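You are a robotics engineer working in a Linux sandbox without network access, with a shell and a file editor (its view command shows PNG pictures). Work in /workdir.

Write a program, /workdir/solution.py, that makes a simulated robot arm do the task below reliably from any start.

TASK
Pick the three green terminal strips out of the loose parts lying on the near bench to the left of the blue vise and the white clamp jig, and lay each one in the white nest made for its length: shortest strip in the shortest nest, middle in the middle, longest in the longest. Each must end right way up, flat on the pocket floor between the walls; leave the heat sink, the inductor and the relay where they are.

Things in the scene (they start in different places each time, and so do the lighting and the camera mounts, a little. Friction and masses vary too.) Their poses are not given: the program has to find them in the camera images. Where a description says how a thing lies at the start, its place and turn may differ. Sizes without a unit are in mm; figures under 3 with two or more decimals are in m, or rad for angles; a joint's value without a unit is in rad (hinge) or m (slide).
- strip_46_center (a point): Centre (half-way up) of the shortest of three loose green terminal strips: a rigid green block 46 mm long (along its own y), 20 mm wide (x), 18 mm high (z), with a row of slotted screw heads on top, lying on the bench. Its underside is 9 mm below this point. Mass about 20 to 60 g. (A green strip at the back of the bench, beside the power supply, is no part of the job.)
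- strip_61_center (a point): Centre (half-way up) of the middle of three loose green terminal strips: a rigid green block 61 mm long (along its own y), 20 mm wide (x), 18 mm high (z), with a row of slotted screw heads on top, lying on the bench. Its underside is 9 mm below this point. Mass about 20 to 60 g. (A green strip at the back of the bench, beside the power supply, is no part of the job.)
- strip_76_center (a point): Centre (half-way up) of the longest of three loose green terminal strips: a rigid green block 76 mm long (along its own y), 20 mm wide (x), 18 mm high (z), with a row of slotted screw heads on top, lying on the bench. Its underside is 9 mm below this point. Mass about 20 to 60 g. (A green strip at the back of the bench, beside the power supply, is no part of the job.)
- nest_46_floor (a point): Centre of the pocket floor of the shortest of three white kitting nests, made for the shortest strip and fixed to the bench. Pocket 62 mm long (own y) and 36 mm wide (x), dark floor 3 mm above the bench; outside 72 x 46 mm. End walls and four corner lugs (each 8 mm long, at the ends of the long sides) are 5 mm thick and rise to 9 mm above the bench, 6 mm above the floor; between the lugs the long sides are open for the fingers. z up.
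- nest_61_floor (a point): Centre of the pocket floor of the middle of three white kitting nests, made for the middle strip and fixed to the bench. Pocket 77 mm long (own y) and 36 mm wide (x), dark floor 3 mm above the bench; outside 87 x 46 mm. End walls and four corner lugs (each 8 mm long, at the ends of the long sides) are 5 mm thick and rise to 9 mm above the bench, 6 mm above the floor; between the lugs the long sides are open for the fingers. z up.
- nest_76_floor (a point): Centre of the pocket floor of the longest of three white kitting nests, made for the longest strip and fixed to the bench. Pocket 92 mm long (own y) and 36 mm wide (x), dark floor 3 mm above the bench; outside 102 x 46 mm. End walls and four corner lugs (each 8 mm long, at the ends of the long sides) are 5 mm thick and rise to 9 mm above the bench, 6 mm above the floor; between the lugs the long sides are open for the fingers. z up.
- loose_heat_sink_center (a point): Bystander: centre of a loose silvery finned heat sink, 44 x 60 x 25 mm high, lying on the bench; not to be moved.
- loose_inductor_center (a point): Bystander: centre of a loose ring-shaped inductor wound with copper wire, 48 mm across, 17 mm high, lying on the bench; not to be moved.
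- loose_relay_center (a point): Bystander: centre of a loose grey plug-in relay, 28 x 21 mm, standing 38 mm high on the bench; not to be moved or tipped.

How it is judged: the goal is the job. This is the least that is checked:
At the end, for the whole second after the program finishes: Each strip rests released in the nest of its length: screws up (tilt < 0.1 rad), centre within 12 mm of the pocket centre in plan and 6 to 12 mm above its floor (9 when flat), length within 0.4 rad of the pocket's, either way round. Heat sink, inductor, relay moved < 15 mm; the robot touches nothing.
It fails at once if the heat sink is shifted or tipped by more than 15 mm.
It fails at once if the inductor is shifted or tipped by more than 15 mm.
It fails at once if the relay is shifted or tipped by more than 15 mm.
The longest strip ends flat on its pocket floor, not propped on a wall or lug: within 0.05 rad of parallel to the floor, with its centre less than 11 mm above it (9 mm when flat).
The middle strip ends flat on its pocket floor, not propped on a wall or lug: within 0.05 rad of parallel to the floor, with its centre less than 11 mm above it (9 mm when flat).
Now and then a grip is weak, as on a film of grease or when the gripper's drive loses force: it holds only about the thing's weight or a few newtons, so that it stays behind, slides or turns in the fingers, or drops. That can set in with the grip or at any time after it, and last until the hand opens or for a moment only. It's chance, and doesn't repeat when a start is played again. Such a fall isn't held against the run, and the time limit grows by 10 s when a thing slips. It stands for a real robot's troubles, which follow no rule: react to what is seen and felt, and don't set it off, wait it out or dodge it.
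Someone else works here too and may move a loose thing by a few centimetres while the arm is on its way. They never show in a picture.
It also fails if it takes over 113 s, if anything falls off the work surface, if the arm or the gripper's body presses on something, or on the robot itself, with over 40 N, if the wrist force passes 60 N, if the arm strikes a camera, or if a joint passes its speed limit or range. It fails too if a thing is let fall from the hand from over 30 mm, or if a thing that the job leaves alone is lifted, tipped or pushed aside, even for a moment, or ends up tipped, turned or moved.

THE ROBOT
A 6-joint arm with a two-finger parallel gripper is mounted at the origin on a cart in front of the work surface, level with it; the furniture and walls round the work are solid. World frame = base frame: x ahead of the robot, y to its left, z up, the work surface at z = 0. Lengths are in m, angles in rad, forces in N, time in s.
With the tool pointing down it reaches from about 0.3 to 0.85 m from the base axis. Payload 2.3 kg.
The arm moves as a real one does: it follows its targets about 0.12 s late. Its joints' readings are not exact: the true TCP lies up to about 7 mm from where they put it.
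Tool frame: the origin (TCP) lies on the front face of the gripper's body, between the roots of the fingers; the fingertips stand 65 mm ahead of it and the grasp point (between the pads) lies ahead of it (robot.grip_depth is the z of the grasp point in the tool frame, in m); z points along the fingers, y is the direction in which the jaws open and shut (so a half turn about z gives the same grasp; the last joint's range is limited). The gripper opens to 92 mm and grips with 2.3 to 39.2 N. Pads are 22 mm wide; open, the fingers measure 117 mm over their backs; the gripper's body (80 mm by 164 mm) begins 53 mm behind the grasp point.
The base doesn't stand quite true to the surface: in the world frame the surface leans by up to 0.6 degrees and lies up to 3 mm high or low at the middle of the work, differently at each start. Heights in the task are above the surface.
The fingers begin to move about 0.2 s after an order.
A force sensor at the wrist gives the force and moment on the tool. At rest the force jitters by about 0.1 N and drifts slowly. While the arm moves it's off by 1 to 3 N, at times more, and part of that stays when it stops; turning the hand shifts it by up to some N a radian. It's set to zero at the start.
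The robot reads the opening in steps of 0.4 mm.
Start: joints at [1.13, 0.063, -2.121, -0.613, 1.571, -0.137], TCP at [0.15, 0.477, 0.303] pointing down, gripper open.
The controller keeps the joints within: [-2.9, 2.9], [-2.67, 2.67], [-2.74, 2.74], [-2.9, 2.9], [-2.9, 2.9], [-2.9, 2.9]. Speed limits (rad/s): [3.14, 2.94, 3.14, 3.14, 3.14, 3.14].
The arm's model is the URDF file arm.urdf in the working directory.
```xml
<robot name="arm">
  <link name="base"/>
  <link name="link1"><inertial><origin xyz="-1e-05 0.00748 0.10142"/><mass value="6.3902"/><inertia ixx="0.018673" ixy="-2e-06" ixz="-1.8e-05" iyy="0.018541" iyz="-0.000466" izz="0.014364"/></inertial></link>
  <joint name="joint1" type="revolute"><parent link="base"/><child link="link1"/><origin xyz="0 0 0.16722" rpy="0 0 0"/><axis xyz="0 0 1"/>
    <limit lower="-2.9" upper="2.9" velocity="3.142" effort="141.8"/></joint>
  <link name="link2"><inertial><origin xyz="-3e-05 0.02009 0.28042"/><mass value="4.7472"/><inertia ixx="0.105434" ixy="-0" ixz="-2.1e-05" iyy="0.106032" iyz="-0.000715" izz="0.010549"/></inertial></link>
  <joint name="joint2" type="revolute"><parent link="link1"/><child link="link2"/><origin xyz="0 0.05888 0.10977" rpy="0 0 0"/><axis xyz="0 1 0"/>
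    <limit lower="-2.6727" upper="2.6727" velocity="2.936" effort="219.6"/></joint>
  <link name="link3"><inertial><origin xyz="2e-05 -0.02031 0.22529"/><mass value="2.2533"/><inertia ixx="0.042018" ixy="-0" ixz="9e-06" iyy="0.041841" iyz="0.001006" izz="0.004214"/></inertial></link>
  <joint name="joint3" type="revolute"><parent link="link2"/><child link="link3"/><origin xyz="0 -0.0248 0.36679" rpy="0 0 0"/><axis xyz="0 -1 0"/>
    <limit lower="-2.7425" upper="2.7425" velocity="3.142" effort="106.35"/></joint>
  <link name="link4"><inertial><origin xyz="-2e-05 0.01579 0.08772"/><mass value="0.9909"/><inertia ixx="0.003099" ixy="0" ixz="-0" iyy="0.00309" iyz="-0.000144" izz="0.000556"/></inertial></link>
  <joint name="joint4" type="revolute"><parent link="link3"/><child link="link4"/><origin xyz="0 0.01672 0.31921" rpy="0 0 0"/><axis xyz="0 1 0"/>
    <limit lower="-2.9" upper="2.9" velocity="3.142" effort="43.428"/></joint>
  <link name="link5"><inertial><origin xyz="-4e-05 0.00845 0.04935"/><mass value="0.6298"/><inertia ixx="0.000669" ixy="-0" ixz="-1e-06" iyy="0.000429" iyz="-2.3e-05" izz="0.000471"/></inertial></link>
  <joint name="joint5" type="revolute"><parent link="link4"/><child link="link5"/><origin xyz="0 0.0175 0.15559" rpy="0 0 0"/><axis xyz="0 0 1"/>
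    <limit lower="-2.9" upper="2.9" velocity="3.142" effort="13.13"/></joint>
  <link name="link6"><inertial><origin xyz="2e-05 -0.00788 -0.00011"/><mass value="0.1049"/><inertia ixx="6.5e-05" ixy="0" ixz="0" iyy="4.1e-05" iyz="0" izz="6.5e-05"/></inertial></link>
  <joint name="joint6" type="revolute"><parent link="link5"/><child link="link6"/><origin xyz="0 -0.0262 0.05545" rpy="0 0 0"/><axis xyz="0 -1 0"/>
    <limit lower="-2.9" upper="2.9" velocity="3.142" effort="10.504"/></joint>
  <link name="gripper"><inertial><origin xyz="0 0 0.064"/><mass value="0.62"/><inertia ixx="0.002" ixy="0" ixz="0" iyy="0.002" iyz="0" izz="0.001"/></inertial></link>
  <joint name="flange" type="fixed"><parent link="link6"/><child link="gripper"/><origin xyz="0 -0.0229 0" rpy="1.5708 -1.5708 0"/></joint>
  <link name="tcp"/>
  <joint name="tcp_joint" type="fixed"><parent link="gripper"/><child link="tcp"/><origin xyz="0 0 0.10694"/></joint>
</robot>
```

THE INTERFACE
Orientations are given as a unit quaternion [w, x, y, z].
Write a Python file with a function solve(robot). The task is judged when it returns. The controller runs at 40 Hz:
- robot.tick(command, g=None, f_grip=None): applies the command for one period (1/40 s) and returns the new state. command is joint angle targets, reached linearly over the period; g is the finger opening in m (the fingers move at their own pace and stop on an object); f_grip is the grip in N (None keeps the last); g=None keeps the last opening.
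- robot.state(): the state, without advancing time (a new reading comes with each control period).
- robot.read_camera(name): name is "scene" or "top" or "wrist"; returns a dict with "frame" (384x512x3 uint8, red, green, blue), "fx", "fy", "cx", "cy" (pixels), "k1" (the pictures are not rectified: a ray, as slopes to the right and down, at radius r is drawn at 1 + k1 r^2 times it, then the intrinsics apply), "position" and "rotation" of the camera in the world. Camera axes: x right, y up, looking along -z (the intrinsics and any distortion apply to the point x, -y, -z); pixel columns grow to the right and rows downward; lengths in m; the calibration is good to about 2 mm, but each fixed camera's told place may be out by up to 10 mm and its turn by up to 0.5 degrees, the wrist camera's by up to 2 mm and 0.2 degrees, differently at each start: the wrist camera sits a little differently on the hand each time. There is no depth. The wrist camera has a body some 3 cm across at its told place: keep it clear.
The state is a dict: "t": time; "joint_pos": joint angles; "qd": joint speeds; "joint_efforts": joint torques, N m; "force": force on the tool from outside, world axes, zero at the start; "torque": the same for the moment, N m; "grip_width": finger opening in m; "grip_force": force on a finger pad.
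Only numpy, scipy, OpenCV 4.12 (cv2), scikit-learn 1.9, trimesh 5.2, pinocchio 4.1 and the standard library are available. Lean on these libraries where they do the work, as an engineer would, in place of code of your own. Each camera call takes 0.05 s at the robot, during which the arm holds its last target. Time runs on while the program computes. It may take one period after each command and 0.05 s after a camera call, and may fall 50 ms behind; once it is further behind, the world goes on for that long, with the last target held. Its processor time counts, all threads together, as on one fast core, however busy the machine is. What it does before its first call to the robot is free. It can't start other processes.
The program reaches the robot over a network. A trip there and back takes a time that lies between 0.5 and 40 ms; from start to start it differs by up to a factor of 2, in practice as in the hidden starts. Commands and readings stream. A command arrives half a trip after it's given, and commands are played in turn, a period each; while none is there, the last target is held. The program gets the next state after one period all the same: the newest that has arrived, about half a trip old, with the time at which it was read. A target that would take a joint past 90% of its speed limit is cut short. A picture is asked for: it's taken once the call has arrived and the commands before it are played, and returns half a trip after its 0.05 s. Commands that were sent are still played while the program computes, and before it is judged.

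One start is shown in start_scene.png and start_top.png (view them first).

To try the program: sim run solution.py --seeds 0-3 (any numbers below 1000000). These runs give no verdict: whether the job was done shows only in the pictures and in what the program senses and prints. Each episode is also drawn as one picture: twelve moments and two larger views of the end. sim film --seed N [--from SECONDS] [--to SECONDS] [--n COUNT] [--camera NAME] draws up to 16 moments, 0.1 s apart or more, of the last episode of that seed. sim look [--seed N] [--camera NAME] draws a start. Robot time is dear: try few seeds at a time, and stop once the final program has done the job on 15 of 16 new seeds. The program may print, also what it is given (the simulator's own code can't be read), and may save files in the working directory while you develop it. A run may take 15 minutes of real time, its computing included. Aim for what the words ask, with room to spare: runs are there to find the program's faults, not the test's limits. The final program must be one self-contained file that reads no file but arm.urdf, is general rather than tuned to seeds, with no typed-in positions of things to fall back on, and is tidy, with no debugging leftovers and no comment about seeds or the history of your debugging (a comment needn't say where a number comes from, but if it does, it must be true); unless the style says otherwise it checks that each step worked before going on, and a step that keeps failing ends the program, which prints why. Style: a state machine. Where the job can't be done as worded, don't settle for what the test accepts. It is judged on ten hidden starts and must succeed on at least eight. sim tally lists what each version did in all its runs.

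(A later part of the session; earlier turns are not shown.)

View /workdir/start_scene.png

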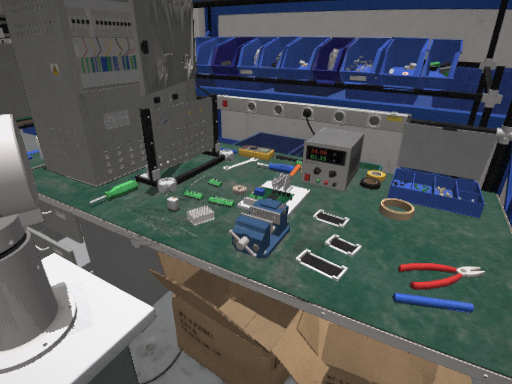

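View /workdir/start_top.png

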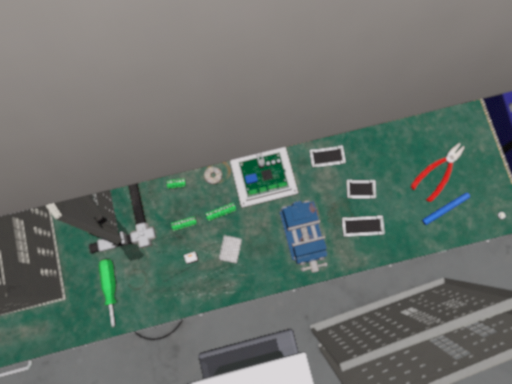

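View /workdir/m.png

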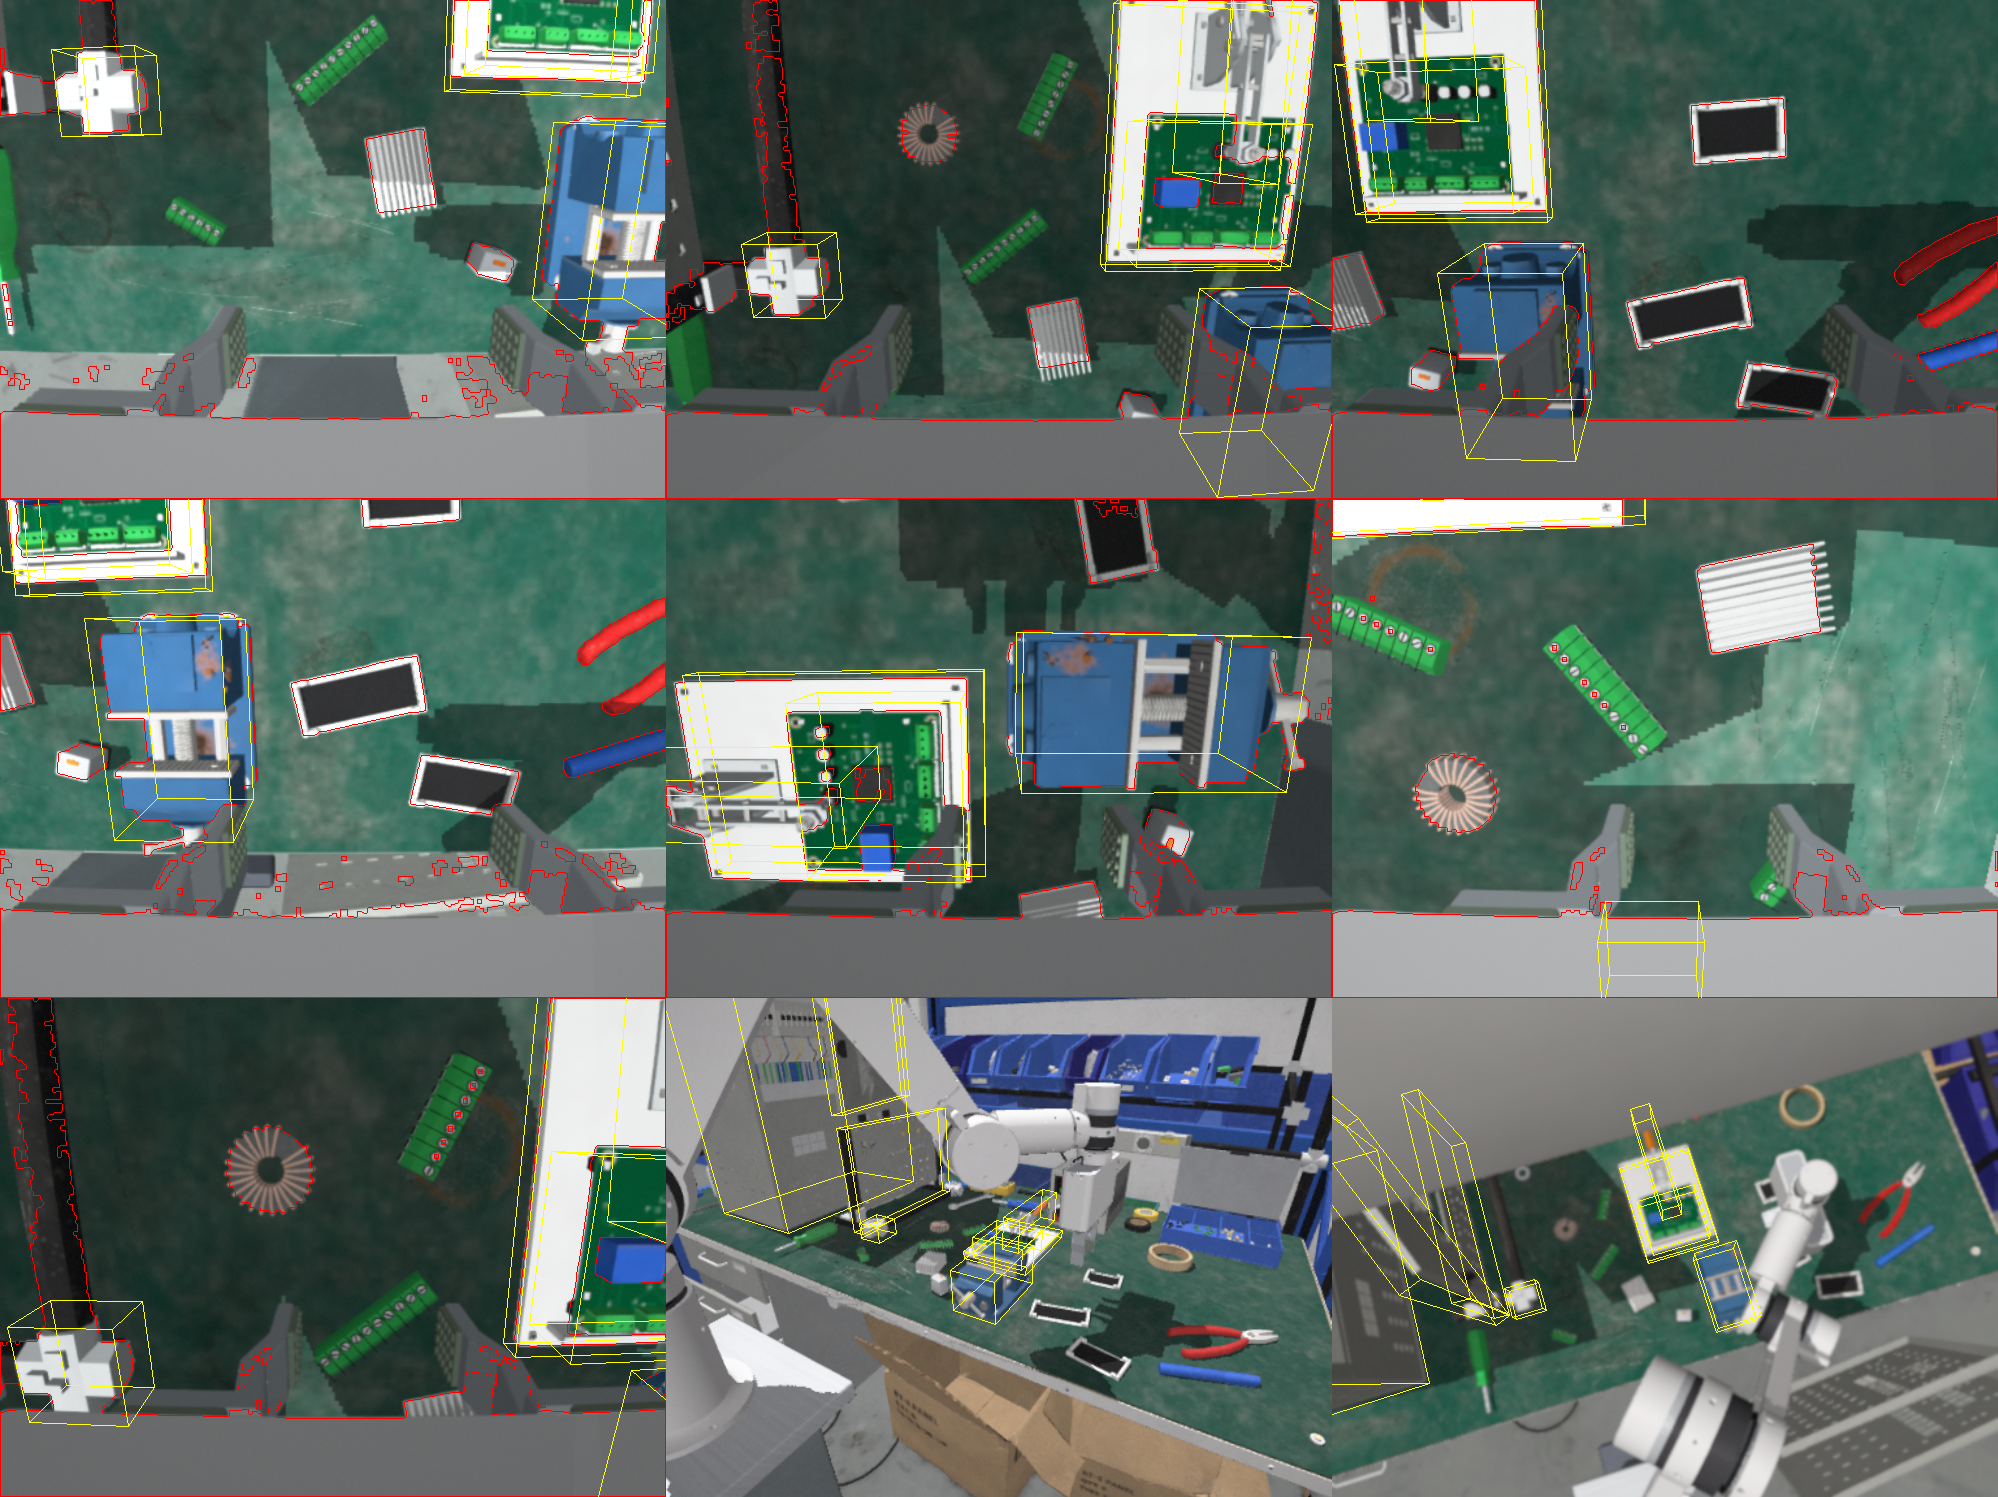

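```bash
cd /workdir; cat > solution.py <<'E'
"""Lay three green terminal strips in the white nests made for their lengths.

All measuring is done with the wrist camera, close up and at the turn of the hand that is
then used for the work, so that the errors of the joints and of the camera mount mostly cancel.

A hand pose is the vector (x, y, z, yaw, lean_x, lean_y): the point between the fingertips,
the heading of the tool's x axis, and a rotation vector that leans the hand off the vertical.
Units are m, rad, N and s.
"""
import itertools
from collections import Counter
from dataclasses import dataclass

import cv2
import numpy as np
import pinocchio as pin
from scipy.optimize import least_squares

cv2.setNumThreads(1)

# ---------------------------------------------------------------- the parts
LENGTHS = (0.046, 0.061, 0.076)
STRIP_WIDTH, STRIP_HEIGHT = 0.020, 0.018
# Cross-section (across, up) of a strip's green part, which has a sloping shoulder.
STRIP_SECTION = ((-0.0088, 0), (0.0088, 0), (0.0088, 0.012), (0.004, 0.018), (-0.0088, 0.018))
POCKET_WIDTH, POCKET_PLAY = 0.036, 0.008
FLOOR_HEIGHT, WALL_HEIGHT = 0.003, 0.006

# ---------------------------------------------------------------- the robot
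RATE = 40
FINGER_LENGTH, FINGER_THICKNESS, PAD_WIDTH = 0.065, 0.0125, 0.022
OPEN = 0.092
GRIP = 18.0
ARM_SIDE_OFFSET = 0.068     # the hand lies this far left of the plane through the base axis
JOINT_RANGE = np.array([2.9, 2.67, 2.74, 2.9, 2.9, 2.9]) - 0.08
JOINT_SPEED = 2.3
BUMP_FORCE, TOUCH_FORCE = 10.0, 3.0

# ---------------------------------------------------------------- the cell
# Keep-out boxes round the fixed furniture: near right lower corner, size, turn about z.
FURNITURE = {
    "vise": ((0.350, -0.270, 0), (0.150, 0.085, 0.082), 0),
    "jig plate": ((0.525, -0.245, 0), (0.202, 0.150, 0.018), 0),
    "jig board": ((0.535, -0.230, 0), (0.105, 0.120, 0.050), 0),
    "jig clamp": ((0.610, -0.190, 0), (0.210, 0.040, 0.080), 0),
    "stand foot": ((0.490, 0.130, 0), (0.400, 0.060, 0.040), 0),
    "stand panel": ((0.505, 0.197, 0), (0.380, 0.040, 0.260), 0),
    "cabinet": ((0.410, 0.370, 0), (0.500, 0.300, 0.700), 0),
    "cabinet door": ((0.450, 0.130, 0.298), (0.430, 0.040, 0.400), 0.385),
    "power supply": ((0.780, -0.340, 0), (0.220, 0.150, 0.160), 0),
}
# Box round the green terminals on the jig's board, which look like the strips.
JIG_TERMINALS = ((0.543, -0.226, 0.022), (0.020, 0.112, 0.018), 0)
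TRAVEL_HEIGHT = 0.112       # fingertips, and a strip in them, clear the vise
TRAVEL_LEFT = 0.035         # at that height the arm clears the cabinet door up to this y
HOVER = 0.052               # fingertips, and a strip in them, clear the loose parts
MARGIN = 0.007              # least planned gap to a keep-out box
ENTRY = ((0.28, 0.20, 0.205, 0.6, 0, 0), (0.34, 0.03, 0.205, 0.1, 0, 0))
# Viewpoints that together cover the bench within reach.
SURVEY = ((0.42, 0.01, 0.205, 0, 0, 0), (0.60, 0.0, 0.205, 0, 0, 0),
          (0.56, -0.35, 0.205, 0, 0, 0), (0.41, -0.38, 0.205, 0, 0, 0))

MAX_PICKS, MAX_RETRIES = 7, 4
UP = np.array([0.0, 0.0, 1.0])


class GiveUp(Exception):
    """A step keeps failing, or can't be done safely."""


class Bump(Exception):
    """The hand met something unexpectedly and has backed off."""


# ================================================================ geometry
def heading(yaw):
    return np.array([np.cos(yaw), np.sin(yaw), 0.0])


def turn(yaw):
    return pin.exp3(UP * yaw)


def axis_angle_between(a, b):
    """Angle from the undirected line b to the undirected line a."""
    return (a - b + np.pi / 2) % np.pi - np.pi / 2


def grid(*axes):
    return np.stack(np.meshgrid(*axes, indexing="ij"), -1).reshape(-1, len(axes)).astype(float)


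def box_corners(box):
    corner, size, yaw = box
    return grid(*[(0, s) for s in size]) @ turn(yaw).T + corner


def box_distance(points, box):
    """Signed distance from points to a box."""
    corner, size, yaw = box
    half = np.array(size) / 2
    excess = np.abs((points - corner) @ turn(yaw) - half) - half
    return np.linalg.norm(np.maximum(excess, 0), axis=-1) + np.minimum(excess.max(-1), 0)


def highest_support(point):
    """The greatest height at which something could be resting near this point."""
    foot = np.array([point[0], point[1], 0.0])
    near = [box[1][2] for box in FURNITURE.values() if box_distance(foot, box) < 0.03]
    return max(near, default=FLOOR_HEIGHT) + 0.012


def hand_pose(tip, yaw, lean=(0, 0)):
    return np.array([*tip, yaw, lean[0], lean[1]], float)


def hand_rotation(pose):
    return pin.exp3(np.array([pose[4], pose[5], 0.0])) @ turn(pose[3]) * (1, -1, -1)


def shifted(pose, offset):
    return np.r_[pose[:3] + offset, pose[3:]]


def gate_above(pose):
    """The nearest pose from which the hand may travel and turn freely."""
    return hand_pose((pose[0], min(pose[1], TRAVEL_LEFT), max(pose[2], TRAVEL_HEIGHT)), pose[3])


def bearing(point):
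    """Heading of the arm when the upright hand is at this point."""
    reach = np.hypot(point[0], point[1])
    return np.arctan2(point[1], point[0]) - np.arcsin(ARM_SIDE_OFFSET / reach)


@dataclass
class Thing:
    """A strip or a pocket: the strip length, the centre of its underside or floor, its heading."""
    length: float
    base: np.ndarray
    yaw: float
    misfit: float = 0.0

    def corners(self):
        local = grid((-self.length / 2, self.length / 2),
                     (-STRIP_WIDTH / 2, STRIP_WIDTH / 2), (0, STRIP_HEIGHT))
        return local @ turn(self.yaw).T + self.base


def gap_to_walls(strip, nest):
    """The smallest gap between a strip's corners and a pocket's walls."""
    local = np.abs((strip.corners() - nest.base) @ turn(nest.yaw))[:, :2]
    return ((nest.length / 2 + POCKET_PLAY, POCKET_WIDTH / 2) - local).min()


# ================================================================ vision
DIRECTIONS = np.array([heading(a)[:2] for a in np.linspace(0, 2 * np.pi, 48, endpoint=False)])


def disc(size):
    return cv2.getStructuringElement(cv2.MORPH_ELLIPSE, (size, size))


def outlines(mask):
    return cv2.findContours(mask.astype(np.uint8), cv2.RETR_EXTERNAL, cv2.CHAIN_APPROX_NONE)[0]


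def in_sight(pixels, border=0):
    """Which pixels lie in the part of the wrist picture that the open hand doesn't hide."""
    u, v = pixels[..., 0], pixels[..., 1]
    framed = (u > 2 + border) & (u < 509 - border) & (v > 2 + border) & (v < 312 - border)
    return framed & ((v < 226 - border) | ((u > 197 + border) & (u < 372 - border)))


class Camera:
    """A calibrated camera at a pose. The columns of `axes` point right, down and forward."""

    def __init__(self, lens, position, axes):
        self.lens, self.position, self.axes = lens, position, axes

    def project(self, points):
        focal, centre, k1 = self.lens
        local = (points - self.position) @ self.axes
        slope = np.clip(local[..., :2] / np.maximum(local[..., 2:], 1e-3), -1.3, 1.3)
        return slope * (1 + k1 * (slope ** 2).sum(-1, keepdims=True)) * focal + centre

    def unproject(self, pixels, z):
        """The points at height z that are seen at these pixels."""
        focal, centre, k1 = self.lens
        slope = drawn = (pixels - centre) / focal
        for _ in range(5):
            slope = drawn / (1 + k1 * (slope ** 2).sum(-1, keepdims=True))
        rays = np.c_[slope, np.ones(len(slope))] @ self.axes.T
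        return self.position + rays * (z - self.position[2]) / rays[:, 2:]

    def rectangle(self, pixels, z):
        """Centre, length, width and heading of the rectangle round an outline at height z."""
        millimetres = (1000 * self.unproject(pixels, z)[:, :2]).astype(np.float32)
        (x, y), (a, b), degrees = cv2.minAreaRect(millimetres)
        yaw = np.radians(degrees + 90 * (b > a))
        return np.array([x / 1000, y / 1000, z]), max(a, b) / 1000, min(a, b) / 1000, yaw


class View(Camera):
    """One wrist picture. Its masks have twice the resolution, for sub-pixel outlines."""

    def __init__(self, shot):
        lens = (np.array([shot["fx"], shot["fy"]]), np.array([shot["cx"], shot["cy"]]), shot["k1"])
        axes = pin.Quaternion(*map(float, shot["rotation"])).matrix() * (1, -1, -1)
        super().__init__(lens, np.array(shot["position"]), axes)
        # The gripper's grey body fills the foot of the picture and gives the white balance.
        grey = shot["frame"][345:].mean((0, 1))
        balanced = shot["frame"] * (grey[1] / grey).astype(np.float32)
        self.rgb = r, g, b = cv2.split(cv2.resize(balanced, None, fx=2, fy=2))
        green = (b < 0.63 * g) & (r < 0.56 * g) & (r > 0.14 * g) & (g > 30)
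        self.green = cv2.morphologyEx(green.astype(np.uint8), cv2.MORPH_OPEN, disc(3))

    @staticmethod
    def hull(outline):
        return (cv2.convexHull(outline)[:, 0] - 0.5) / 2

    def sample(self, image, points):
        u, v = np.rint(2 * self.project(points) + 0.5).astype(int).T
        return image[v.clip(0, image.shape[0] - 1), u.clip(0, image.shape[1] - 1)]

    def silhouette(self, points):
        pixels = np.rint(2 * self.project(points) + 0.5).astype(np.int32)
        return cv2.fillConvexPoly(np.zeros_like(self.green), cv2.convexHull(pixels), 1)

    def green_blobs(self):
        """Convex outlines of the strip-coloured things that are wholly in sight."""
        mask = self.green & ~self.silhouette(box_corners(JIG_TERMINALS))
        mask = cv2.morphologyEx(mask, cv2.MORPH_OPEN, disc(5))
        mask = self.green & cv2.dilate(mask, np.ones((9, 9)))
        mask = cv2.morphologyEx(mask, cv2.MORPH_CLOSE, np.ones((11, 11)))
        hulls = [self.hull(o) for o in outlines(mask) if cv2.contourArea(o) > 1200]
        return [h for h in hulls if in_sight(h).all()]

    def clutter(self):
        """Mask of all that isn't bench: grey, white, copper, red, blue or strip-coloured."""
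        r, g, b = (cv2.blur(channel, (5, 5)) for channel in self.rgb)
        mask = ((r > 0.965 * g) & (b > 0.95 * g) | (r > 1.1 * g) & (b > 0.78 * g)
                | (r > 2 * g) | (b > 1.15 * g)).astype(np.uint8) | self.green
        mask = cv2.morphologyEx(mask, cv2.MORPH_CLOSE, np.ones((5, 5)))
        return cv2.morphologyEx(mask, cv2.MORPH_OPEN, np.ones((7, 7)))


def fit_strip(length, sightings, z_range):
    """Fit a strip's silhouette to (view, outline) pairs. The misfit is in pixels."""
    z = np.clip(0.0, z_range[0] + 1e-4, z_range[1] - 1e-4)
    view, outline = sightings[0]
    centre, _, _, yaw = view.rectangle(outline, z + STRIP_HEIGHT / 2)
    shape = np.array([(end, *point) for end in (-length / 2, length / 2) for point in STRIP_SECTION])
    seen = np.concatenate([(outline @ DIRECTIONS.T).max(0) for _, outline in sightings])

    def residuals(p):
        points = shape @ turn(p[3]).T + p[:3]
        return np.concatenate([(v.project(points) @ DIRECTIONS.T).max(0) for v, _ in sightings]) - seen

    bounds = ([-2, -2, z_range[0], -10], [2, 2, z_range[1], 10])
    best = min((least_squares(residuals, [centre[0], centre[1], z, start], bounds=bounds,
                              x_scale=[1, 1, 3, 30], ftol=1e-3, max_nfev=15)
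                for start in (yaw, yaw + np.pi)), key=lambda fit: fit.cost)
    return Thing(length, best.x[:3], best.x[3], np.sqrt(np.mean(best.fun ** 2)))


def find_strips(view):
    """Every way of reading the green blobs in one picture as strips."""
    found = []
    for blob in view.green_blobs():
        centre, size, _, _ = view.rectangle(blob, STRIP_HEIGHT)
        top = highest_support(centre)
        for length in LENGTHS:
            if -0.008 < size - length < 0.010 + top / 3:
                found.append(fit_strip(length, [(view, blob)], (-0.010, top)))
    return [strip for strip in found if strip.misfit < 1.6]


def measure_strip(expected, views):
    """Triangulate a strip near where it is expected, or return None."""
    def nearby(view):
        top = expected.base + UP * STRIP_HEIGHT
        for blob in view.green_blobs():
            centre, size, _, _ = view.rectangle(blob, top[2])
            if np.linalg.norm(centre - top) < 0.075 and abs(size - expected.length) < 0.018:
                yield view, blob

    z_range = (-0.012, highest_support(expected.base) + 0.005)
    fits = [fit_strip(expected.length, sightings, z_range)
            for sightings in itertools.product(*map(nearby, views))]
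    return min((fit for fit in fits if fit.misfit < 2.2), key=lambda fit: fit.misfit, default=None)


def face_marks(view, strip, normal):
    """The share of a strip's long face that isn't green, and the brightness of that part."""
    along = heading(strip.yaw)
    local = grid(np.arange(0.003, strip.length - 0.003, 0.0004) - strip.length / 2,
                 np.arange(-0.007, 0.007, 0.0004))
    points = strip.base + (UP + normal) * STRIP_HEIGHT / 2 + local @ [along, np.cross(normal, along)]
    green = view.sample(view.green, points) > 0
    solid = cv2.morphologyEx(view.green, cv2.MORPH_CLOSE, np.ones((25, 25)))
    marks = (view.sample(solid, points) > 0) & ~green
    if not (marks.any() and green.any()):
        return 0.0, 0.0
    level = view.sample(view.rgb[1], points)
    return marks.mean(), np.median(level[marks]) / np.median(level[green])


def screws_up(view, strip):
    share, brightness = face_marks(view, strip, UP)
    return share > 0.15 and brightness > 0.7


def pocket_from_outline(view, outline, z):
    """The pocket whose dark floor, at height z, has this outline. The misfit is in m."""
    centre, size, width, yaw = view.rectangle(outline, z)
    camera = (view.position - centre) @ turn(yaw)
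    hidden = max(abs(camera[0]) - size / 2, 0) * WALL_HEIGHT / camera[2]   # by the near end wall
    centre = centre + heading(yaw) * np.sign(camera[0]) * hidden / 2
    size += hidden - 2 * POCKET_PLAY
    length = min(LENGTHS, key=lambda candidate: abs(candidate - size))
    return Thing(length, centre, yaw, max(abs(size - length), abs(width - POCKET_WIDTH)))


def find_nests(view):
    """Empty nests, as {strip length: (pocket, outline)}: dark grey rectangles in a white rim."""
    red, green, blue = view.rgb
    found = {}
    for level in (70, 100, 140):
        contours, tree = cv2.findContours((red > level).astype(np.uint8), cv2.RETR_CCOMP,
                                          cv2.CHAIN_APPROX_SIMPLE)
        for i, contour in enumerate(contours):
            area = cv2.contourArea(contour)
            if tree[0, i, 3] < 0 or area < 3000 or area < 0.9 * cv2.contourArea(cv2.convexHull(contour)):
                continue
            outline = view.hull(contour)
            pocket = pocket_from_outline(view, outline, FLOOR_HEIGHT)
            floor = pocket.base + grid((-0.008, 0, 0.008), (-0.008, 0, 0.008), (0,))
            colour = [np.median(view.sample(channel, floor)) for channel in (red, green, blue)]
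            if (in_sight(outline).all() and pocket.misfit < 0.006
                    and np.ptp(colour) < 0.15 * colour[1] + 3):
                if pocket.length not in found or pocket.misfit < found[pocket.length][0].misfit:
                    found[pocket.length] = pocket, outline
    return found


def measure_nest(expected, views):
    """Triangulate a nest from two views, or return None."""
    seen = [find_nests(view).get(expected.length) for view in views]
    if None in seen:
        return None
    pairs = [[pocket_from_outline(view, outline, z) for view, (_, outline) in zip(views, seen)]
             for z in np.arange(-0.012, 0.018, 0.00025)]
    a, b = min(pairs, key=lambda pair: np.linalg.norm(pair[0].base - pair[1].base))
    if np.linalg.norm(a.base - b.base) > 0.002 or np.linalg.norm(a.base - expected.base) > 0.03:
        return None
    return Thing(expected.length, (a.base + b.base) / 2, a.yaw + axis_angle_between(b.yaw, a.yaw) / 2)


def finger_room(view, strip, yaw, by_ends):
    """Choose a shift along the strip and an opening that keep the fingers off its neighbours.

    Returns (gap to the nearest neighbour, shift, opening)."""
    local = grid(np.arange(-0.04, 0.04, 0.001), np.arange(-0.07, 0.07, 0.001), (0,))
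    points = local @ turn(yaw).T + strip.base
    itself = cv2.dilate(view.silhouette(strip.corners()), np.ones((13, 13)))
    taken = (view.sample(view.clutter() & ~itself, points) > 0) & in_sight(view.project(points))
    x, y, _ = local[taken].T

    def gap(shift, opening):
        dx = np.abs(x - shift) - PAD_WIDTH / 2
        dy = np.abs(y) - opening / 2 - FINGER_THICKNESS
        return np.maximum(dx, dy).min(initial=0.008)

    span = strip.length if by_ends else STRIP_WIDTH
    shifts = (0,) if by_ends else strip.length * np.array([0, 0.08, -0.08, 0.16, -0.16, 0.24, -0.24])
    options = [(gap(shift, span + play), shift, span + play)
               for shift in shifts for play in (0.016, 0.013, 0.010)]
    return max(options, key=lambda o: o[0] - 0.2 * abs(o[1]) + 0.25 * o[2])


def free_spots(views, near):
    """Places on the bench with room to lay a strip down and roll it over, nearest first."""
    cells = grid(np.arange(0.30, 0.78, 0.005), np.arange(-0.68, 0.20, 0.005), (0,))
    bare = np.zeros(len(cells), bool)
    for view in views:      # later views overrule earlier ones
        seen = in_sight(view.project(cells))
        bare[seen] = view.sample(view.clutter(), cells[seen]) == 0
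    taken = cells[~bare]
    tall = taken[:, 1] > FURNITURE["vise"][0][1]       # right of the vise all is low
    spots = grid(np.arange(0.38, 0.68, 0.02), np.arange(-0.56, 0.04, 0.02), (0,))
    for spot in sorted(spots, key=lambda s: np.linalg.norm(s - near)):
        along, across, _ = np.abs((taken - spot) @ turn(bearing(spot))).T
        if not ((along < 0.070) & (across < 0.035) | tall & (along < 0.10) & (across < 0.12)).any():
            yield spot


# ================================================================ the arm
def hand_surface():
    """Points on the gripper's body, its rear bracket and the wrist, in the tool frame."""
    body = grid(np.linspace(-0.040, 0.040, 5), np.linspace(-0.082, 0.082, 11), (-0.1, -0.05, 0))
    bracket = grid((-0.075, -0.058), (-0.015, 0.015), (-0.003,))
    wrist = [0.033 * heading(a) - UP * z
             for a in np.arange(12) * np.pi / 6 for z in (0.13, 0.17, 0.212)]
    return np.vstack([body, bracket, wrist])


class Arm:
    """Kinematics, clearance and guarded motion."""

    def __init__(self, robot):
        self.model = pin.buildModelFromUrdf("arm.urdf")
        self.data = self.model.createData()
        self.tcp = self.model.getFrameId("tcp")
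        self.surface = hand_surface()
        self.robot = robot
        self.state = robot.state()
        self.q = np.array(self.state["joint_pos"])
        tool = self.forward(self.q)
        self.pose = hand_pose(self.tip(), np.arctan2(tool.rotation[1, 0], tool.rotation[0, 0]))
        self.opening = OPEN
        view = View(robot.read_camera("wrist"))
        self.mount = Camera(view.lens, tool.actInv(view.position), tool.rotation.T @ view.axes)

    def forward(self, q):
        pin.framesForwardKinematics(self.model, self.data, q)
        return self.data.oMf[self.tcp].copy()

    def tip(self):
        return self.forward(np.array(self.state["joint_pos"])).act(UP * FINGER_LENGTH)

    @staticmethod
    def tool_frame(pose):
        rotation = hand_rotation(pose)
        return pin.SE3(rotation, pose[:3] - rotation[:, 2] * FINGER_LENGTH)

    def inverse(self, pose, q=None):
        """Joint angles for a hand pose, or None if it is out of reach."""
        goal = self.tool_frame(pose)
        if q is None:
            q = np.array([bearing(pose), 0.6, -1.8, -0.83, np.pi / 2, bearing(pose) - pose[3]])
        for _ in range(25):
            error = pin.log6(self.forward(q).actInv(goal)).vector
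            if error @ error < 1e-10:
                return q if (np.abs(q) < JOINT_RANGE).all() and q[2] < -0.25 else None
            jacobian = pin.computeFrameJacobian(self.model, self.data, q, self.tcp)
            step = np.linalg.solve(jacobian.T @ jacobian + 1e-6 * np.eye(6), jacobian.T @ error)
            q = q + step * min(1, 0.4 / np.abs(step).max())
        return None

    def camera_at(self, pose):
        tool = self.tool_frame(pose)
        return Camera(self.mount.lens, tool.act(self.mount.position), tool.rotation @ self.mount.axes)

    def clearance(self, pose, open_fingers=False):
        """Gap between the arm and the furniture at a pose; negative if it can't be taken."""
        if self.inverse(pose) is None:
            return -1.0
        tool = self.tool_frame(pose)
        elbow, knuckle, cuff = (self.data.oMi[i].translation for i in (3, 4, 5))
        hub = cuff - 0.156 * self.data.oMi[5].rotation[:, 2]
        surface = self.surface
        if open_fingers:
            back = OPEN / 2 + FINGER_THICKNESS
            fingers = grid((-PAD_WIDTH / 2, PAD_WIDTH / 2), (-back, back), (0.03, FINGER_LENGTH))
            surface = np.vstack([surface, fingers])
        spheres = ((surface @ tool.rotation.T + tool.translation, 0.0),
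                   ([tool.act(self.mount.position)], 0.02), ([hub], 0.06),
                   (np.linspace(hub, cuff, 8), 0.036), (np.linspace(elbow, knuckle, 8), 0.05))
        centres = np.vstack([c for c, _ in spheres])
        radii = np.concatenate([np.full(len(c), r) for c, r in spheres])
        return min((box_distance(centres, box) - radii).min() for box in FURNITURE.values())

    def tick(self):
        self.state = self.robot.tick(self.q, self.opening, GRIP)

    def hold(self, seconds):
        """Stand still; return the mean force at the end."""
        forces = []
        for _ in range(round(seconds * RATE)):
            self.tick()
            forces.append(self.state["force"])
        return np.mean(forces[-4:], axis=0)

    def look(self):
        self.hold(0.2)
        return View(self.robot.read_camera("wrist"))

    def set_fingers(self, opening):
        """Order an opening and wait until the fingers are there or have stopped on something."""
        self.opening = opening
        widths = [self.state["grip_width"]]
        while abs(widths[-1] - opening) > 0.001 and len(widths) < 3 * RATE:
            self.tick()
            widths.append(self.state["grip_width"])
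            if len(widths) > 0.5 * RATE and np.ptp(widths[-6:]) < 0.0005:
                break
        return widths[-1]

    def trajectory(self, waypoints, speed):
        """Poses and joint angles, one per period, along straight legs with rounded corners."""
        knots = np.vstack([self.pose, *waypoints])
        legs = np.diff(knots, axis=0)
        times = np.max([np.linalg.norm(legs[:, :3], axis=1) / speed, np.abs(legs[:, 3]) / 2.0,
                        np.linalg.norm(legs[:, 4:], axis=1) / 0.8], axis=0) + 1e-6
        times = np.r_[0, np.cumsum(times)] * RATE
        window = np.hanning(17)[1:-1]
        while True:
            ticks = np.arange(2 - len(window), np.ceil(times[-1]) + len(window))
            poses = np.transpose([np.convolve(np.interp(ticks, times, axis), window / window.sum(), "valid")
                                  for axis in knots.T])
            joints = [self.q]
            for pose in poses:
                joints.append(self.inverse(pose, joints[-1]))
                if joints[-1] is None:
                    raise GiveUp(f"the hand can't reach {np.round(pose, 3)}")
            haste = np.abs(np.diff(joints, axis=0)).max() * RATE / JOINT_SPEED
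            if haste <= 1:
                return list(zip(poses, joints[1:]))
            times *= 1.05 * haste

    def move(self, *waypoints, speed=0.35):
        """Move through the waypoints. On an unexpected force, retrace a little and raise Bump."""
        trail = [(self.pose, self.q)]
        calm = np.array(self.state["force"])
        for self.pose, self.q in self.trajectory(waypoints, speed):
            self.tick()
            trail.append((self.pose, self.q))
            if np.linalg.norm(self.state["force"] - calm) > BUMP_FORCE:
                for back in range(4, 20):
                    self.pose, self.q = trail[max(len(trail) - back, 0)]
                    self.tick()
                raise Bump

    def touch_down(self, depth, speed=0.007):
        """Sink by at most `depth` until something bears the hand, then take the load off."""
        calm = self.hold(0.15)
        for _ in range(round(depth / speed * RATE)):
            self.step(-speed / RATE)
            if self.state["force"][2] - calm[2] > TOUCH_FORCE:
                self.step(0.16 * speed)     # the targets run this far ahead of the arm
                return True
        return False

    def step(self, rise):
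        pose = shifted(self.pose, UP * rise)
        q = self.inverse(pose, self.q)
        if q is None:
            raise GiveUp(f"the hand can't reach {np.round(pose, 3)}")
        self.pose, self.q = pose, q
        self.tick()


# ================================================================ planning
@dataclass
class Visit:
    """Poses for working at one place: down at it, above it, and with the camera above it."""
    work: np.ndarray
    hover: np.ndarray
    lookout: np.ndarray


def plan_visit(arm, thing, yaws, offset=(0, 0, 0.0045), pitch=0.0):
    """The most upright way to work at a thing that keeps the arm clear of the furniture.

    `yaws` are the hand headings to try, best first; `offset` is from the thing's base to the
    fingertips, in the heading's frame; `pitch` is the wanted lean about the jaw axis."""
    leans = [(0, 0.0, 0.0)] + list(itertools.product(
        np.arange(8) * np.pi / 4, (0.06, 0.12, 0.18, 0.25, 0.32), (0, 0.35, 0.7, 1)))
    options = [(0.05 * rank + size * (0.3 + kept * (1 + abs(np.cos(side)))), yaw, side, size, kept)
               for rank, yaw in enumerate(yaws) for side, size, kept in leans]
    corners = thing.corners()

    def clear(*poses):
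        return all(arm.clearance(pose, open_fingers=True) > MARGIN for pose in poses)

    def sees(pose):
        return in_sight(arm.camera_at(pose).project(corners), border=6).all()

    for _, yaw, side, size, kept in sorted(options):
        lean = size * heading(yaw + side)
        # A leaning hand dips a corner of a finger, or of the strip that it holds.
        dip = kept * size * (0.020 * abs(np.cos(side)) + 0.010 * abs(np.sin(side)))
        tip = thing.base + turn(yaw) @ offset
        work = hand_pose(tip + UP * dip, yaw, kept * lean + pitch * heading(yaw + np.pi / 2))
        if arm.clearance(work) <= MARGIN:
            continue
        hovers = (hand_pose(tip + UP * (HOVER + more), yaw, lean) for more in (0, 0.02, 0.04))
        hover = next((pose for pose in hovers if clear(pose)), None)
        if hover is None or not sees(hover) or not clear(*np.linspace(hover, gate_above(hover), 4)):
            continue
        if any(arm.clearance(pose) <= MARGIN for pose in np.linspace(work, hover, 5)[1:-1]):
            continue
        for back, aside in ((0.065, 0), (0.05, 0.035), (0.05, -0.035), (0.035, 0.055), (0.035, -0.055)):
            for rise in (0.01, 0.045):
                lookout = shifted(hover, turn(yaw) @ (-back, aside, rise))
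                if sees(lookout) and clear((lookout + hover) / 2,
                                           *np.linspace(lookout, gate_above(lookout), 4)):
                    return Visit(work, hover, lookout)
    return None


def headings_along(thing, prefer, across=False):
    """Hand headings along (or across) a thing within the last joint's range, best first."""
    first = thing.yaw + across * np.pi / 2
    yaws = [first + k * np.pi for k in range(-4, 5)]
    yaws = [yaw for yaw in yaws if abs(yaw - bearing(thing.base)) < JOINT_RANGE[5] - 0.1]
    return sorted(yaws, key=lambda yaw: abs(yaw - prefer))


# ================================================================ the state machine
class Job:
    """Each state is a method that does one step, checks it and returns the next state.

    survey -> measure_nests -> choose -> inspect -> grasp -> lift -> carry -> set_down -> verify
    -> choose ... -> final_check

    A strip that is lost leads to `search`. One that isn't screws up is carried to a free spot
    and goes through find_top -> inspect -> grasp -> lift -> roll -> set_down -> inspect.
    """

    def __init__(self, robot):
        self.arm = Arm(robot)
        self.strips, self.nests, self.nest_visits = {}, {}, {}
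        self.overviews = []
        self.seated = set()
        self.tries = Counter()
        self.length = None      # of the strip being worked on
        self.visit = None
        self.forget_strip()

    def forget_strip(self):
        """Drop what is known about how the current strip lies and is held."""
        self.upright = True
        self.by_ends = False    # it is to be gripped by its ends
        self.parked = False     # it lies on a free spot
        self.roll_axis = None   # it is to be rolled about this
        self.offset = None      # from its base to the fingertips, in the frame of the hand's heading
        self.opening = None     # of the fingers before and after the grip
        self.held_look = None   # its pixels just after the fingers closed
        self.slipped = False

    def run(self):
        state = self.survey
        while state is not None:
            try:
                state = state()
            except Bump:
                self.retry(f"the hand bumped into something during {state.__name__}")
                state = self.recover

    # ------------------------------------------------------------ helpers
    @property
    def strip(self):
        return self.strips[self.length]

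    def say(self, text):
        subject = f"{1000 * self.length:.0f} mm strip: " if self.length else ""
        print(f"{self.arm.state['t']:5.1f} s  {subject}{text}")

    def retry(self, why):
        """Note a failed step, and give up if it keeps failing."""
        self.say(why)
        self.tries[self.length, why] += 1
        if self.tries[self.length, why] >= MAX_RETRIES:
            raise GiveUp(f"{why} ({MAX_RETRIES} times)")

    def travel(self, goal):
        """Go to a pose above the parts: directly if it is near and the way is clear, else aloft."""
        arm, goal = self.arm, np.asarray(goal, float)
        near = np.linalg.norm((goal - arm.pose)[:2]) < 0.11 and abs(goal[3] - arm.pose[3]) < 0.8
        if near and all(arm.clearance(pose, open_fingers=True) > MARGIN
                        for pose in np.linspace(arm.pose, goal, 8)):
            arm.move(goal)
        else:
            arm.move(gate_above(arm.pose), gate_above(goal), goal)

    def withdraw(self):
        """Rise from the work, and open the fingers wide once they are above the parts."""
        self.arm.move(self.visit.hover, speed=0.15)
        self.arm.opening = OPEN

    def look_from(self, pose):
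        self.travel(pose)
        self.arm.set_fingers(OPEN)
        return self.arm.look()

    def holding(self):
        span = self.length if self.by_ends else STRIP_WIDTH
        return self.arm.opening == 0 and abs(self.arm.state["grip_width"] - span) < 0.005

    def look_in_hand(self):
        """Mask of the green pixels between the fingers."""
        view = self.arm.look()
        reach = (0.02, self.length / 2) if self.by_ends else (self.length / 2 + 0.02, 0.012)
        local = grid((-reach[0], reach[0]), (-reach[1], reach[1]), (-0.014, 0.005))
        return view.green & view.silhouette(local @ hand_rotation(self.arm.pose).T + self.arm.pose[:3])

    def has_slipped(self):
        """Whether the strip looks different in the hand than when the fingers closed."""
        change = cv2.morphologyEx(self.held_look & ~self.look_in_hand(), cv2.MORPH_OPEN, disc(5))
        return change.sum() > 0.06 * self.held_look.sum()

    def is_seated(self, view, length):
        nest = self.nests[length]
        for blob in view.green_blobs():
            if np.linalg.norm(view.rectangle(blob, nest.base[2])[0] - nest.base) < 0.03:
                strip = fit_strip(length, [(view, blob)], nest.base[2] + np.array([-0.001, 0.001]))
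                return strip.misfit < 1.6 and gap_to_walls(strip, nest) > 0.002 and screws_up(view, strip)
        return False

    # ------------------------------------------------------------ states
    def survey(self):
        """Find the three strips and the three nests."""
        if not self.overviews:
            self.arm.move(*ENTRY, SURVEY[0], speed=0.45)
        self.overviews = [self.look_from(pose) for pose in SURVEY]
        strips = [strip for view in self.overviews[:2] for strip in find_strips(view)]
        nests = [nest for view in self.overviews[2:] for nest, _ in find_nests(view).values()]
        for known, found in ((self.strips, strips), (self.nests, nests)):
            known.update({thing.length: thing for thing in sorted(found, key=lambda t: -t.misfit)})
        if len(self.strips) < len(LENGTHS) or len(self.nests) < len(LENGTHS):
            self.retry(f"found only {len(self.strips)} strips and {len(self.nests)} nests")
            return self.survey
        return self.measure_nests

    def measure_nests(self):
        """Measure the nearest nest not yet measured, from where the hand will come down on it."""
        waiting = [nest for nest in self.nests.values() if nest.length not in self.nest_visits]
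        if not waiting:
            return self.choose
        nest = min(waiting, key=lambda n: n.base[0])
        visit = plan_visit(self.arm, nest, headings_along(nest, self.arm.pose[3]))
        if visit is None:
            raise GiveUp("there is no room for the hand at one of the nests")
        nest = measure_nest(nest, [self.look_from(visit.lookout), self.look_from(visit.hover)])
        if nest is None:
            self.retry("a nest can't be made out from close up")
            return self.survey if not self.nest_visits else self.measure_nests
        self.nests[nest.length], self.nest_visits[nest.length] = nest, visit
        return self.measure_nests

    def choose(self):
        """Take on the nearest strip that isn't seated yet."""
        waiting = [length for length in LENGTHS if length not in self.seated]
        if not waiting:
            return self.final_check
        self.length = min(waiting, key=lambda n: np.linalg.norm(self.strips[n].base - self.arm.pose[:3]))
        self.forget_strip()
        return self.inspect

    def search(self):
        """Look over the bench for a strip that isn't where it was thought to be."""
        self.forget_strip()
        self.arm.opening = OPEN
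        for pose in sorted(SURVEY, key=lambda p: np.linalg.norm(p[:2] - self.arm.pose[:2])):
            view = self.look_from(pose)
            self.overviews.append(view)
            found = [strip for strip in find_strips(view) if strip.length == self.length]
            if found:
                self.strips[self.length] = min(found, key=lambda strip: strip.misfit)
                return self.inspect
        self.retry("it can't be found on the bench")
        return self.search

    def plan_pick(self, prefer, shift=0.0):
        yaws = headings_along(self.strip, prefer, across=self.by_ends)
        if self.roll_axis is None:
            return plan_visit(self.arm, self.strip, yaws, (shift, 0, 0.0045))
        return plan_visit(self.arm, self.strip, yaws[:1], (0, 0, 0.0105), self.roll_pitches(yaws[0])[0])

    def roll_pitches(self, yaw):
        """The hand's lean about the jaw axis before and after a roll; less to the bracket's side."""
        forward = self.roll_axis @ heading(yaw + np.pi / 2) > 0
        return (-0.50, 0.72) if forward else (0.72, -0.50)

    def inspect(self):
        """Measure the strip from close up, and settle how to grip it."""
        arm = self.arm
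        nearby = np.linalg.norm(self.strip.base[:2] - arm.pose[:2]) < 0.1
        prefer = arm.pose[3] if nearby else (arm.pose[3] + self.nest_visits[self.length].work[3]) / 2
        visit = self.plan_pick(prefer)
        if visit is None:
            return self.other_grip
        views = []
        for pose in (visit.lookout, visit.hover):
            views.append(self.look_from(pose))
            strip = measure_strip(self.strip, views) or measure_strip(self.strip, views[-1:])
            if strip is None:
                self.retry("it isn't where it was last seen")
                return self.inspect if len(views) > 1 else self.search
            moved = np.linalg.norm(strip.base[:2] - self.strip.base[:2])
            turned = abs(axis_angle_between(strip.yaw, self.strip.yaw))
            self.strips[self.length] = strip
            if moved > (0.012 if len(views) == 1 else 0.006) or turned > 0.25:
                self.retry("it has moved")
                return self.inspect
        self.upright = screws_up(views[0], strip)
        if self.upright and self.is_seated(views[0], self.length):
            self.seated.add(self.length)
            return self.choose
        if self.parked and not self.upright and self.roll_axis is None:
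            return self.find_top
        yaw = headings_along(strip, arm.pose[3], across=self.by_ends)[0]
        gap, shift, self.opening = finger_room(views[0], strip, yaw, self.by_ends)
        if highest_support(strip.base) > 0.02 and strip.base[2] > 0.012 or any(
                np.linalg.norm(strip.base - nest.base) < 0.06 for nest in self.nests.values()):
            gap, shift = 0.001, 0.0      # what lies round it is what it rests on
        self.visit = self.plan_pick(yaw, shift)
        if gap <= 0 or self.visit is None:
            return self.other_grip
        if abs(self.visit.work[3] - yaw) > 1:
            self.retry("the hand fits only the other way round")
            return self.inspect
        return self.grasp

    def other_grip(self):
        """There is no room for the intended grip: change between sides and ends."""
        self.retry("there is no room to grip it")
        self.by_ends, self.parked, self.roll_axis = not self.by_ends, False, None
        return self.inspect

    def grasp(self):
        """Come down round the strip, with a last look on the way, and close the fingers."""
        arm, visit = self.arm, self.visit
        self.tries[self.length, "picks"] += 1
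        if self.tries[self.length, "picks"] > MAX_PICKS:
            raise GiveUp(f"it still isn't seated after {MAX_PICKS} picks")
        arm.opening = self.opening
        arm.move(visit.hover)
        arm.set_fingers(self.opening)
        halfway = (visit.work + visit.hover) / 2
        if self.roll_axis is not None:
            halfway[4:] = visit.work[4:]
        arm.move(halfway, speed=0.12)
        view = arm.look()
        core = grid(np.linspace(-0.5, 0.5, 40) * (self.length - 0.004), (-0.006, 0, 0.006), (0.012,))
        solid = cv2.morphologyEx(view.green, cv2.MORPH_CLOSE, np.ones((31, 31)))
        if view.sample(solid, core @ turn(self.strip.yaw).T + self.strip.base).mean() < 0.85:
            self.withdraw()
            self.retry("it moved as the hand came down")
            return self.inspect
        arm.move(visit.work, speed=0.035)
        arm.set_fingers(0.0)
        if not self.holding():
            self.retry("the fingers didn't close on it squarely")
            return self.let_go
        self.held_look = self.look_in_hand()
        self.offset = (arm.tip() - self.strip.base) @ turn(visit.work[3]) * (1, 0, 1)
        return self.lift

    def lift(self):
        """Raise the strip a little and see that it came along."""
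        arm = self.arm
        arm.move(shifted(self.visit.work, UP * 0.010), speed=0.06)
        if self.has_slipped() or not self.holding():
            self.retry("it slipped as it was lifted")
            if self.holding():
                arm.touch_down(0.010, speed=0.012)
            return self.let_go
        return self.carry if self.roll_axis is None else self.roll

    def let_go(self):
        """Open the fingers where they are and start on the strip again."""
        self.arm.set_fingers(self.opening)
        self.withdraw()
        return self.inspect

    def carry(self):
        """Bring the strip above its nest or, if it must be gripped afresh first, a free spot."""
        arm, pick = self.arm, self.visit
        pitch = pick.work[4:] @ heading(pick.work[3] + np.pi / 2)[:2]
        self.parked = self.by_ends or not self.upright
        if self.parked:
            goal, visit = self.plan_parking(pitch)
        else:
            goal = self.nests[self.length]
            yaws = headings_along(goal, self.nest_visits[self.length].work[3])
            visit = (plan_visit(arm, goal, yaws[:1], self.offset, pitch)
                     or plan_visit(arm, goal, yaws[1:], self.offset, pitch))
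        if visit is None:
            arm.touch_down(0.012)
            self.retry("there is no room to lay it down")
            return self.let_go
        self.visit, self.strips[self.length] = visit, goal
        arm.move(pick.hover, gate_above(pick.hover), gate_above(visit.hover), visit.hover,
                 (visit.hover + visit.work) / 2, speed=0.3)
        self.slipped = self.has_slipped()
        if not self.holding():
            self.retry("it dropped out of the fingers")
            arm.move(visit.hover)
            return self.search
        return self.set_down

    def plan_parking(self, pitch):
        for spot in free_spots(self.overviews, self.strip.base):
            nest = min(self.nests.values(), key=lambda n: np.linalg.norm(n.base - spot))
            goal = Thing(self.length, spot + UP * (nest.base[2] - FLOOR_HEIGHT), bearing(spot))
            rolled = [hand_pose(spot + UP * 0.01, goal.yaw + np.pi / 2, lean * heading(goal.yaw))
                      for lean in (-0.75, 0.75)]
            if all(self.arm.clearance(pose) > 2 * MARGIN for pose in rolled):
                yaws = headings_along(goal, self.arm.pose[3], across=self.by_ends)
                visit = plan_visit(self.arm, goal, yaws, self.offset, pitch)
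                if visit is not None:
                    return goal, visit
        return None, None

    def set_down(self):
        """Lower the strip until it bears on the surface, then release it."""
        arm = self.arm
        if self.slipped:
            self.say("it has shifted in the fingers")
        doubt = 0.018 if self.slipped else 0.008 if self.parked else 0.004
        arm.move(shifted(self.visit.work, UP * doubt), speed=0.05)
        if not arm.touch_down(doubt + 0.012):
            raise GiveUp("no surface was felt under it")
        arm.set_fingers(self.opening)
        arm.move(shifted(arm.pose, UP * 0.02), speed=0.1) if self.roll_axis is not None else None
        self.withdraw()
        rolled = self.roll_axis is not None
        self.by_ends, self.roll_axis = False, None
        if not self.parked:
            return self.verify
        return self.inspect if rolled or self.upright else self.find_top

    def find_top(self):
        """Look at both flanks of a strip that lies wrong; the one with marks is to come up."""
        flank = heading(self.strip.yaw + np.pi / 2)
        yaw = headings_along(self.strip, self.arm.pose[3])[0]
        shares = []
        for side in (1, -1):
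            tip = self.strip.base + 0.025 * side * flank - 0.06 * heading(yaw) + 0.085 * UP
            view = self.look_from(hand_pose(tip, yaw, 0.55 * side * np.cross(UP, flank)))
            strip = measure_strip(self.strip, [view]) or self.strip
            shares.append(face_marks(view, strip, side * flank)[0])
        self.roll_axis = np.cross(flank if shares[0] > shares[1] else -flank, UP)
        self.by_ends = True
        self.say("it isn't screws up; rolling it over")
        return self.inspect

    def roll(self):
        """Turn the strip, held by its ends, well past its tipping point."""
        work = self.visit.work.copy()
        work[4:] = self.roll_pitches(work[3])[1] * heading(work[3] + np.pi / 2)[:2]
        self.arm.move(shifted(self.arm.pose, UP * 0.004), shifted(work, UP * 0.014))
        self.visit.work, self.slipped = work, False
        return self.set_down

    def verify(self):
        """See that the strip lies screws up, clear of the walls of its nest."""
        if self.is_seated(self.look_from(self.visit.lookout), self.length):
            self.say("seated")
            self.seated.add(self.length)
            return self.choose
        self.retry("it doesn't lie well in its nest")
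        return self.inspect

    def final_check(self):
        """See that the strips laid earlier are still in place, and leave the hand aloft."""
        last = self.length
        others = sorted((n for n in LENGTHS if n != last),
                        key=lambda n: np.linalg.norm(self.nests[n].base - self.nests[last].base))
        for self.length in others:
            if not self.is_seated(self.look_from(self.nest_visits[self.length].lookout), self.length):
                self.retry("it is no longer seated")
                self.seated.remove(self.length)
                return self.choose
        self.arm.move(gate_above(self.arm.pose))
        self.length = None
        self.say("done: all three strips are seated")
        return None

    def recover(self):
        """After a bump: put down what is held, rise, and look again."""
        arm = self.arm
        if self.holding():
            if not arm.touch_down(arm.pose[2] + 0.01, speed=0.012):
                raise GiveUp("no surface was felt under it")
            arm.set_fingers(self.opening)
        if arm.pose[2] < HOVER and self.visit is not None:
            self.withdraw()
        return self.survey if self.length is None else self.search


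def solve(robot):
    job = Job(robot)
    try:
        job.run()
    except GiveUp as reason:
        job.say(f"giving up: {reason}")
E
cat > dbg_tail.py <<'E'

import pickle, os, time, traceback
np.set_printoptions(precision=4,suppress=True,linewidth=200)
class Rec:
    def __init__(s,r): s.r=r; s.shots=[]; s.log=[]; s.tag=''
    def state(s): return s.r.state()
    def tick(s,*a): x=s.r.tick(*a); s.log.append((s.tag,a,x)); return x
    def read_camera(s,n): c=s.r.read_camera(n); s.shots.append((s.tag,s.log[-1][2]['t'] if s.log else 0,c)); return c
def _wrap(name):
    f=globals()[name]
    def g(*a,**k):
        t=time.process_time(); r=f(*a,**k); print('      ',name,'%dms'%(1000*(time.process_time()-t)),(r.work,r.hover[2:],r.lookout[:3]) if isinstance(r,Visit) else (r.base,round(float(r.yaw),3),round(float(r.misfit),2)) if isinstance(r,Thing) else r if r is None else np.array(r)); return r
    globals()[name]=g
for _n in ('measure_strip','measure_nest','plan_visit','face_marks','finger_room','gap_to_walls'): _wrap(_n)
def solve(robot):
    rec=Rec(robot)
    for n in 'survey measure_nests search inspect grasp lift let_go carry set_down find_top roll verify final_check recover'.split():
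        def mk(f,n):
            def g(self): rec.tag=n; print('  [%.1f] %s w=%.4f f=%.1f'%(self.arm.state['t'],n,self.arm.state['grip_width'],self.arm.state['grip_force'])); return f(self)
            g.__name__=n; return g
        setattr(Job,n,mk(getattr(Job,n),n))
    job=Job(rec)
    try: job.run()
    except GiveUp as e: job.say(f'giving up: {e}')
    except Exception: print(traceback.format_exc())
    finally:
        name='d/r_%d.pkl'%(int(rec.shots[0][2]['frame'].sum())%100000); pickle.dump((rec.shots,rec.log),open(name,'wb')); print(name)
E
cat > t1.py <<'E'
from solution import *
import pickle,time
np.set_printoptions(precision=3,suppress=True,linewidth=200)
o=pickle.load(open('d/p2.pkl','rb'))
for v in o:
    t=time.time();V=View(v['wrist']);t1=time.time();a=find_strips(V);t2=time.time();b=find_nests(V)
    print('%.3f %.3f %.3f'%(t1-t,t2-t1,time.time()-t2),[(s.length,s.base,round(s.misfit,2),np.array(face_marks(V,s,UP))) for s in a],[(s.length,s.base,round(s.misfit,4)) for s,_ in b.values()])
class R:
    def state(s):return o[0]['s']
    def read_camera(s,n):return o[0][n]
arm=Arm(R())
for x,y in((.43,.155),(.405,.13),(.46,.13),(.66,.108),(.55,.085),(.48,.09),(.475,-.118),(.41,-.11),(.44,-.14),(.705,-.01),(.64,-.06),(.42,-.34),(.6,-.32),(.36,-.45),(.55,-.45)):
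    for a in np.arange(4)*np.pi/4:
        th=Thing(.061,np.array([x,y,0]),a);t=time.time();v=plan_visit(arm,th,headings_along(th,0));print(x,y,round(a,2),'%.2f'%(time.time()-t),v and (v.work[2:],v.hover[2:],v.lookout[:3]-v.hover[:3]))
print([round(arm.clearance(p,True),3) for a,b in zip([(.15,.477,.24,1.27,0,0),*ENTRY,*SURVEY],[*ENTRY,*SURVEY]) for p in np.linspace(a,b,5)])
E
python t1.py
```

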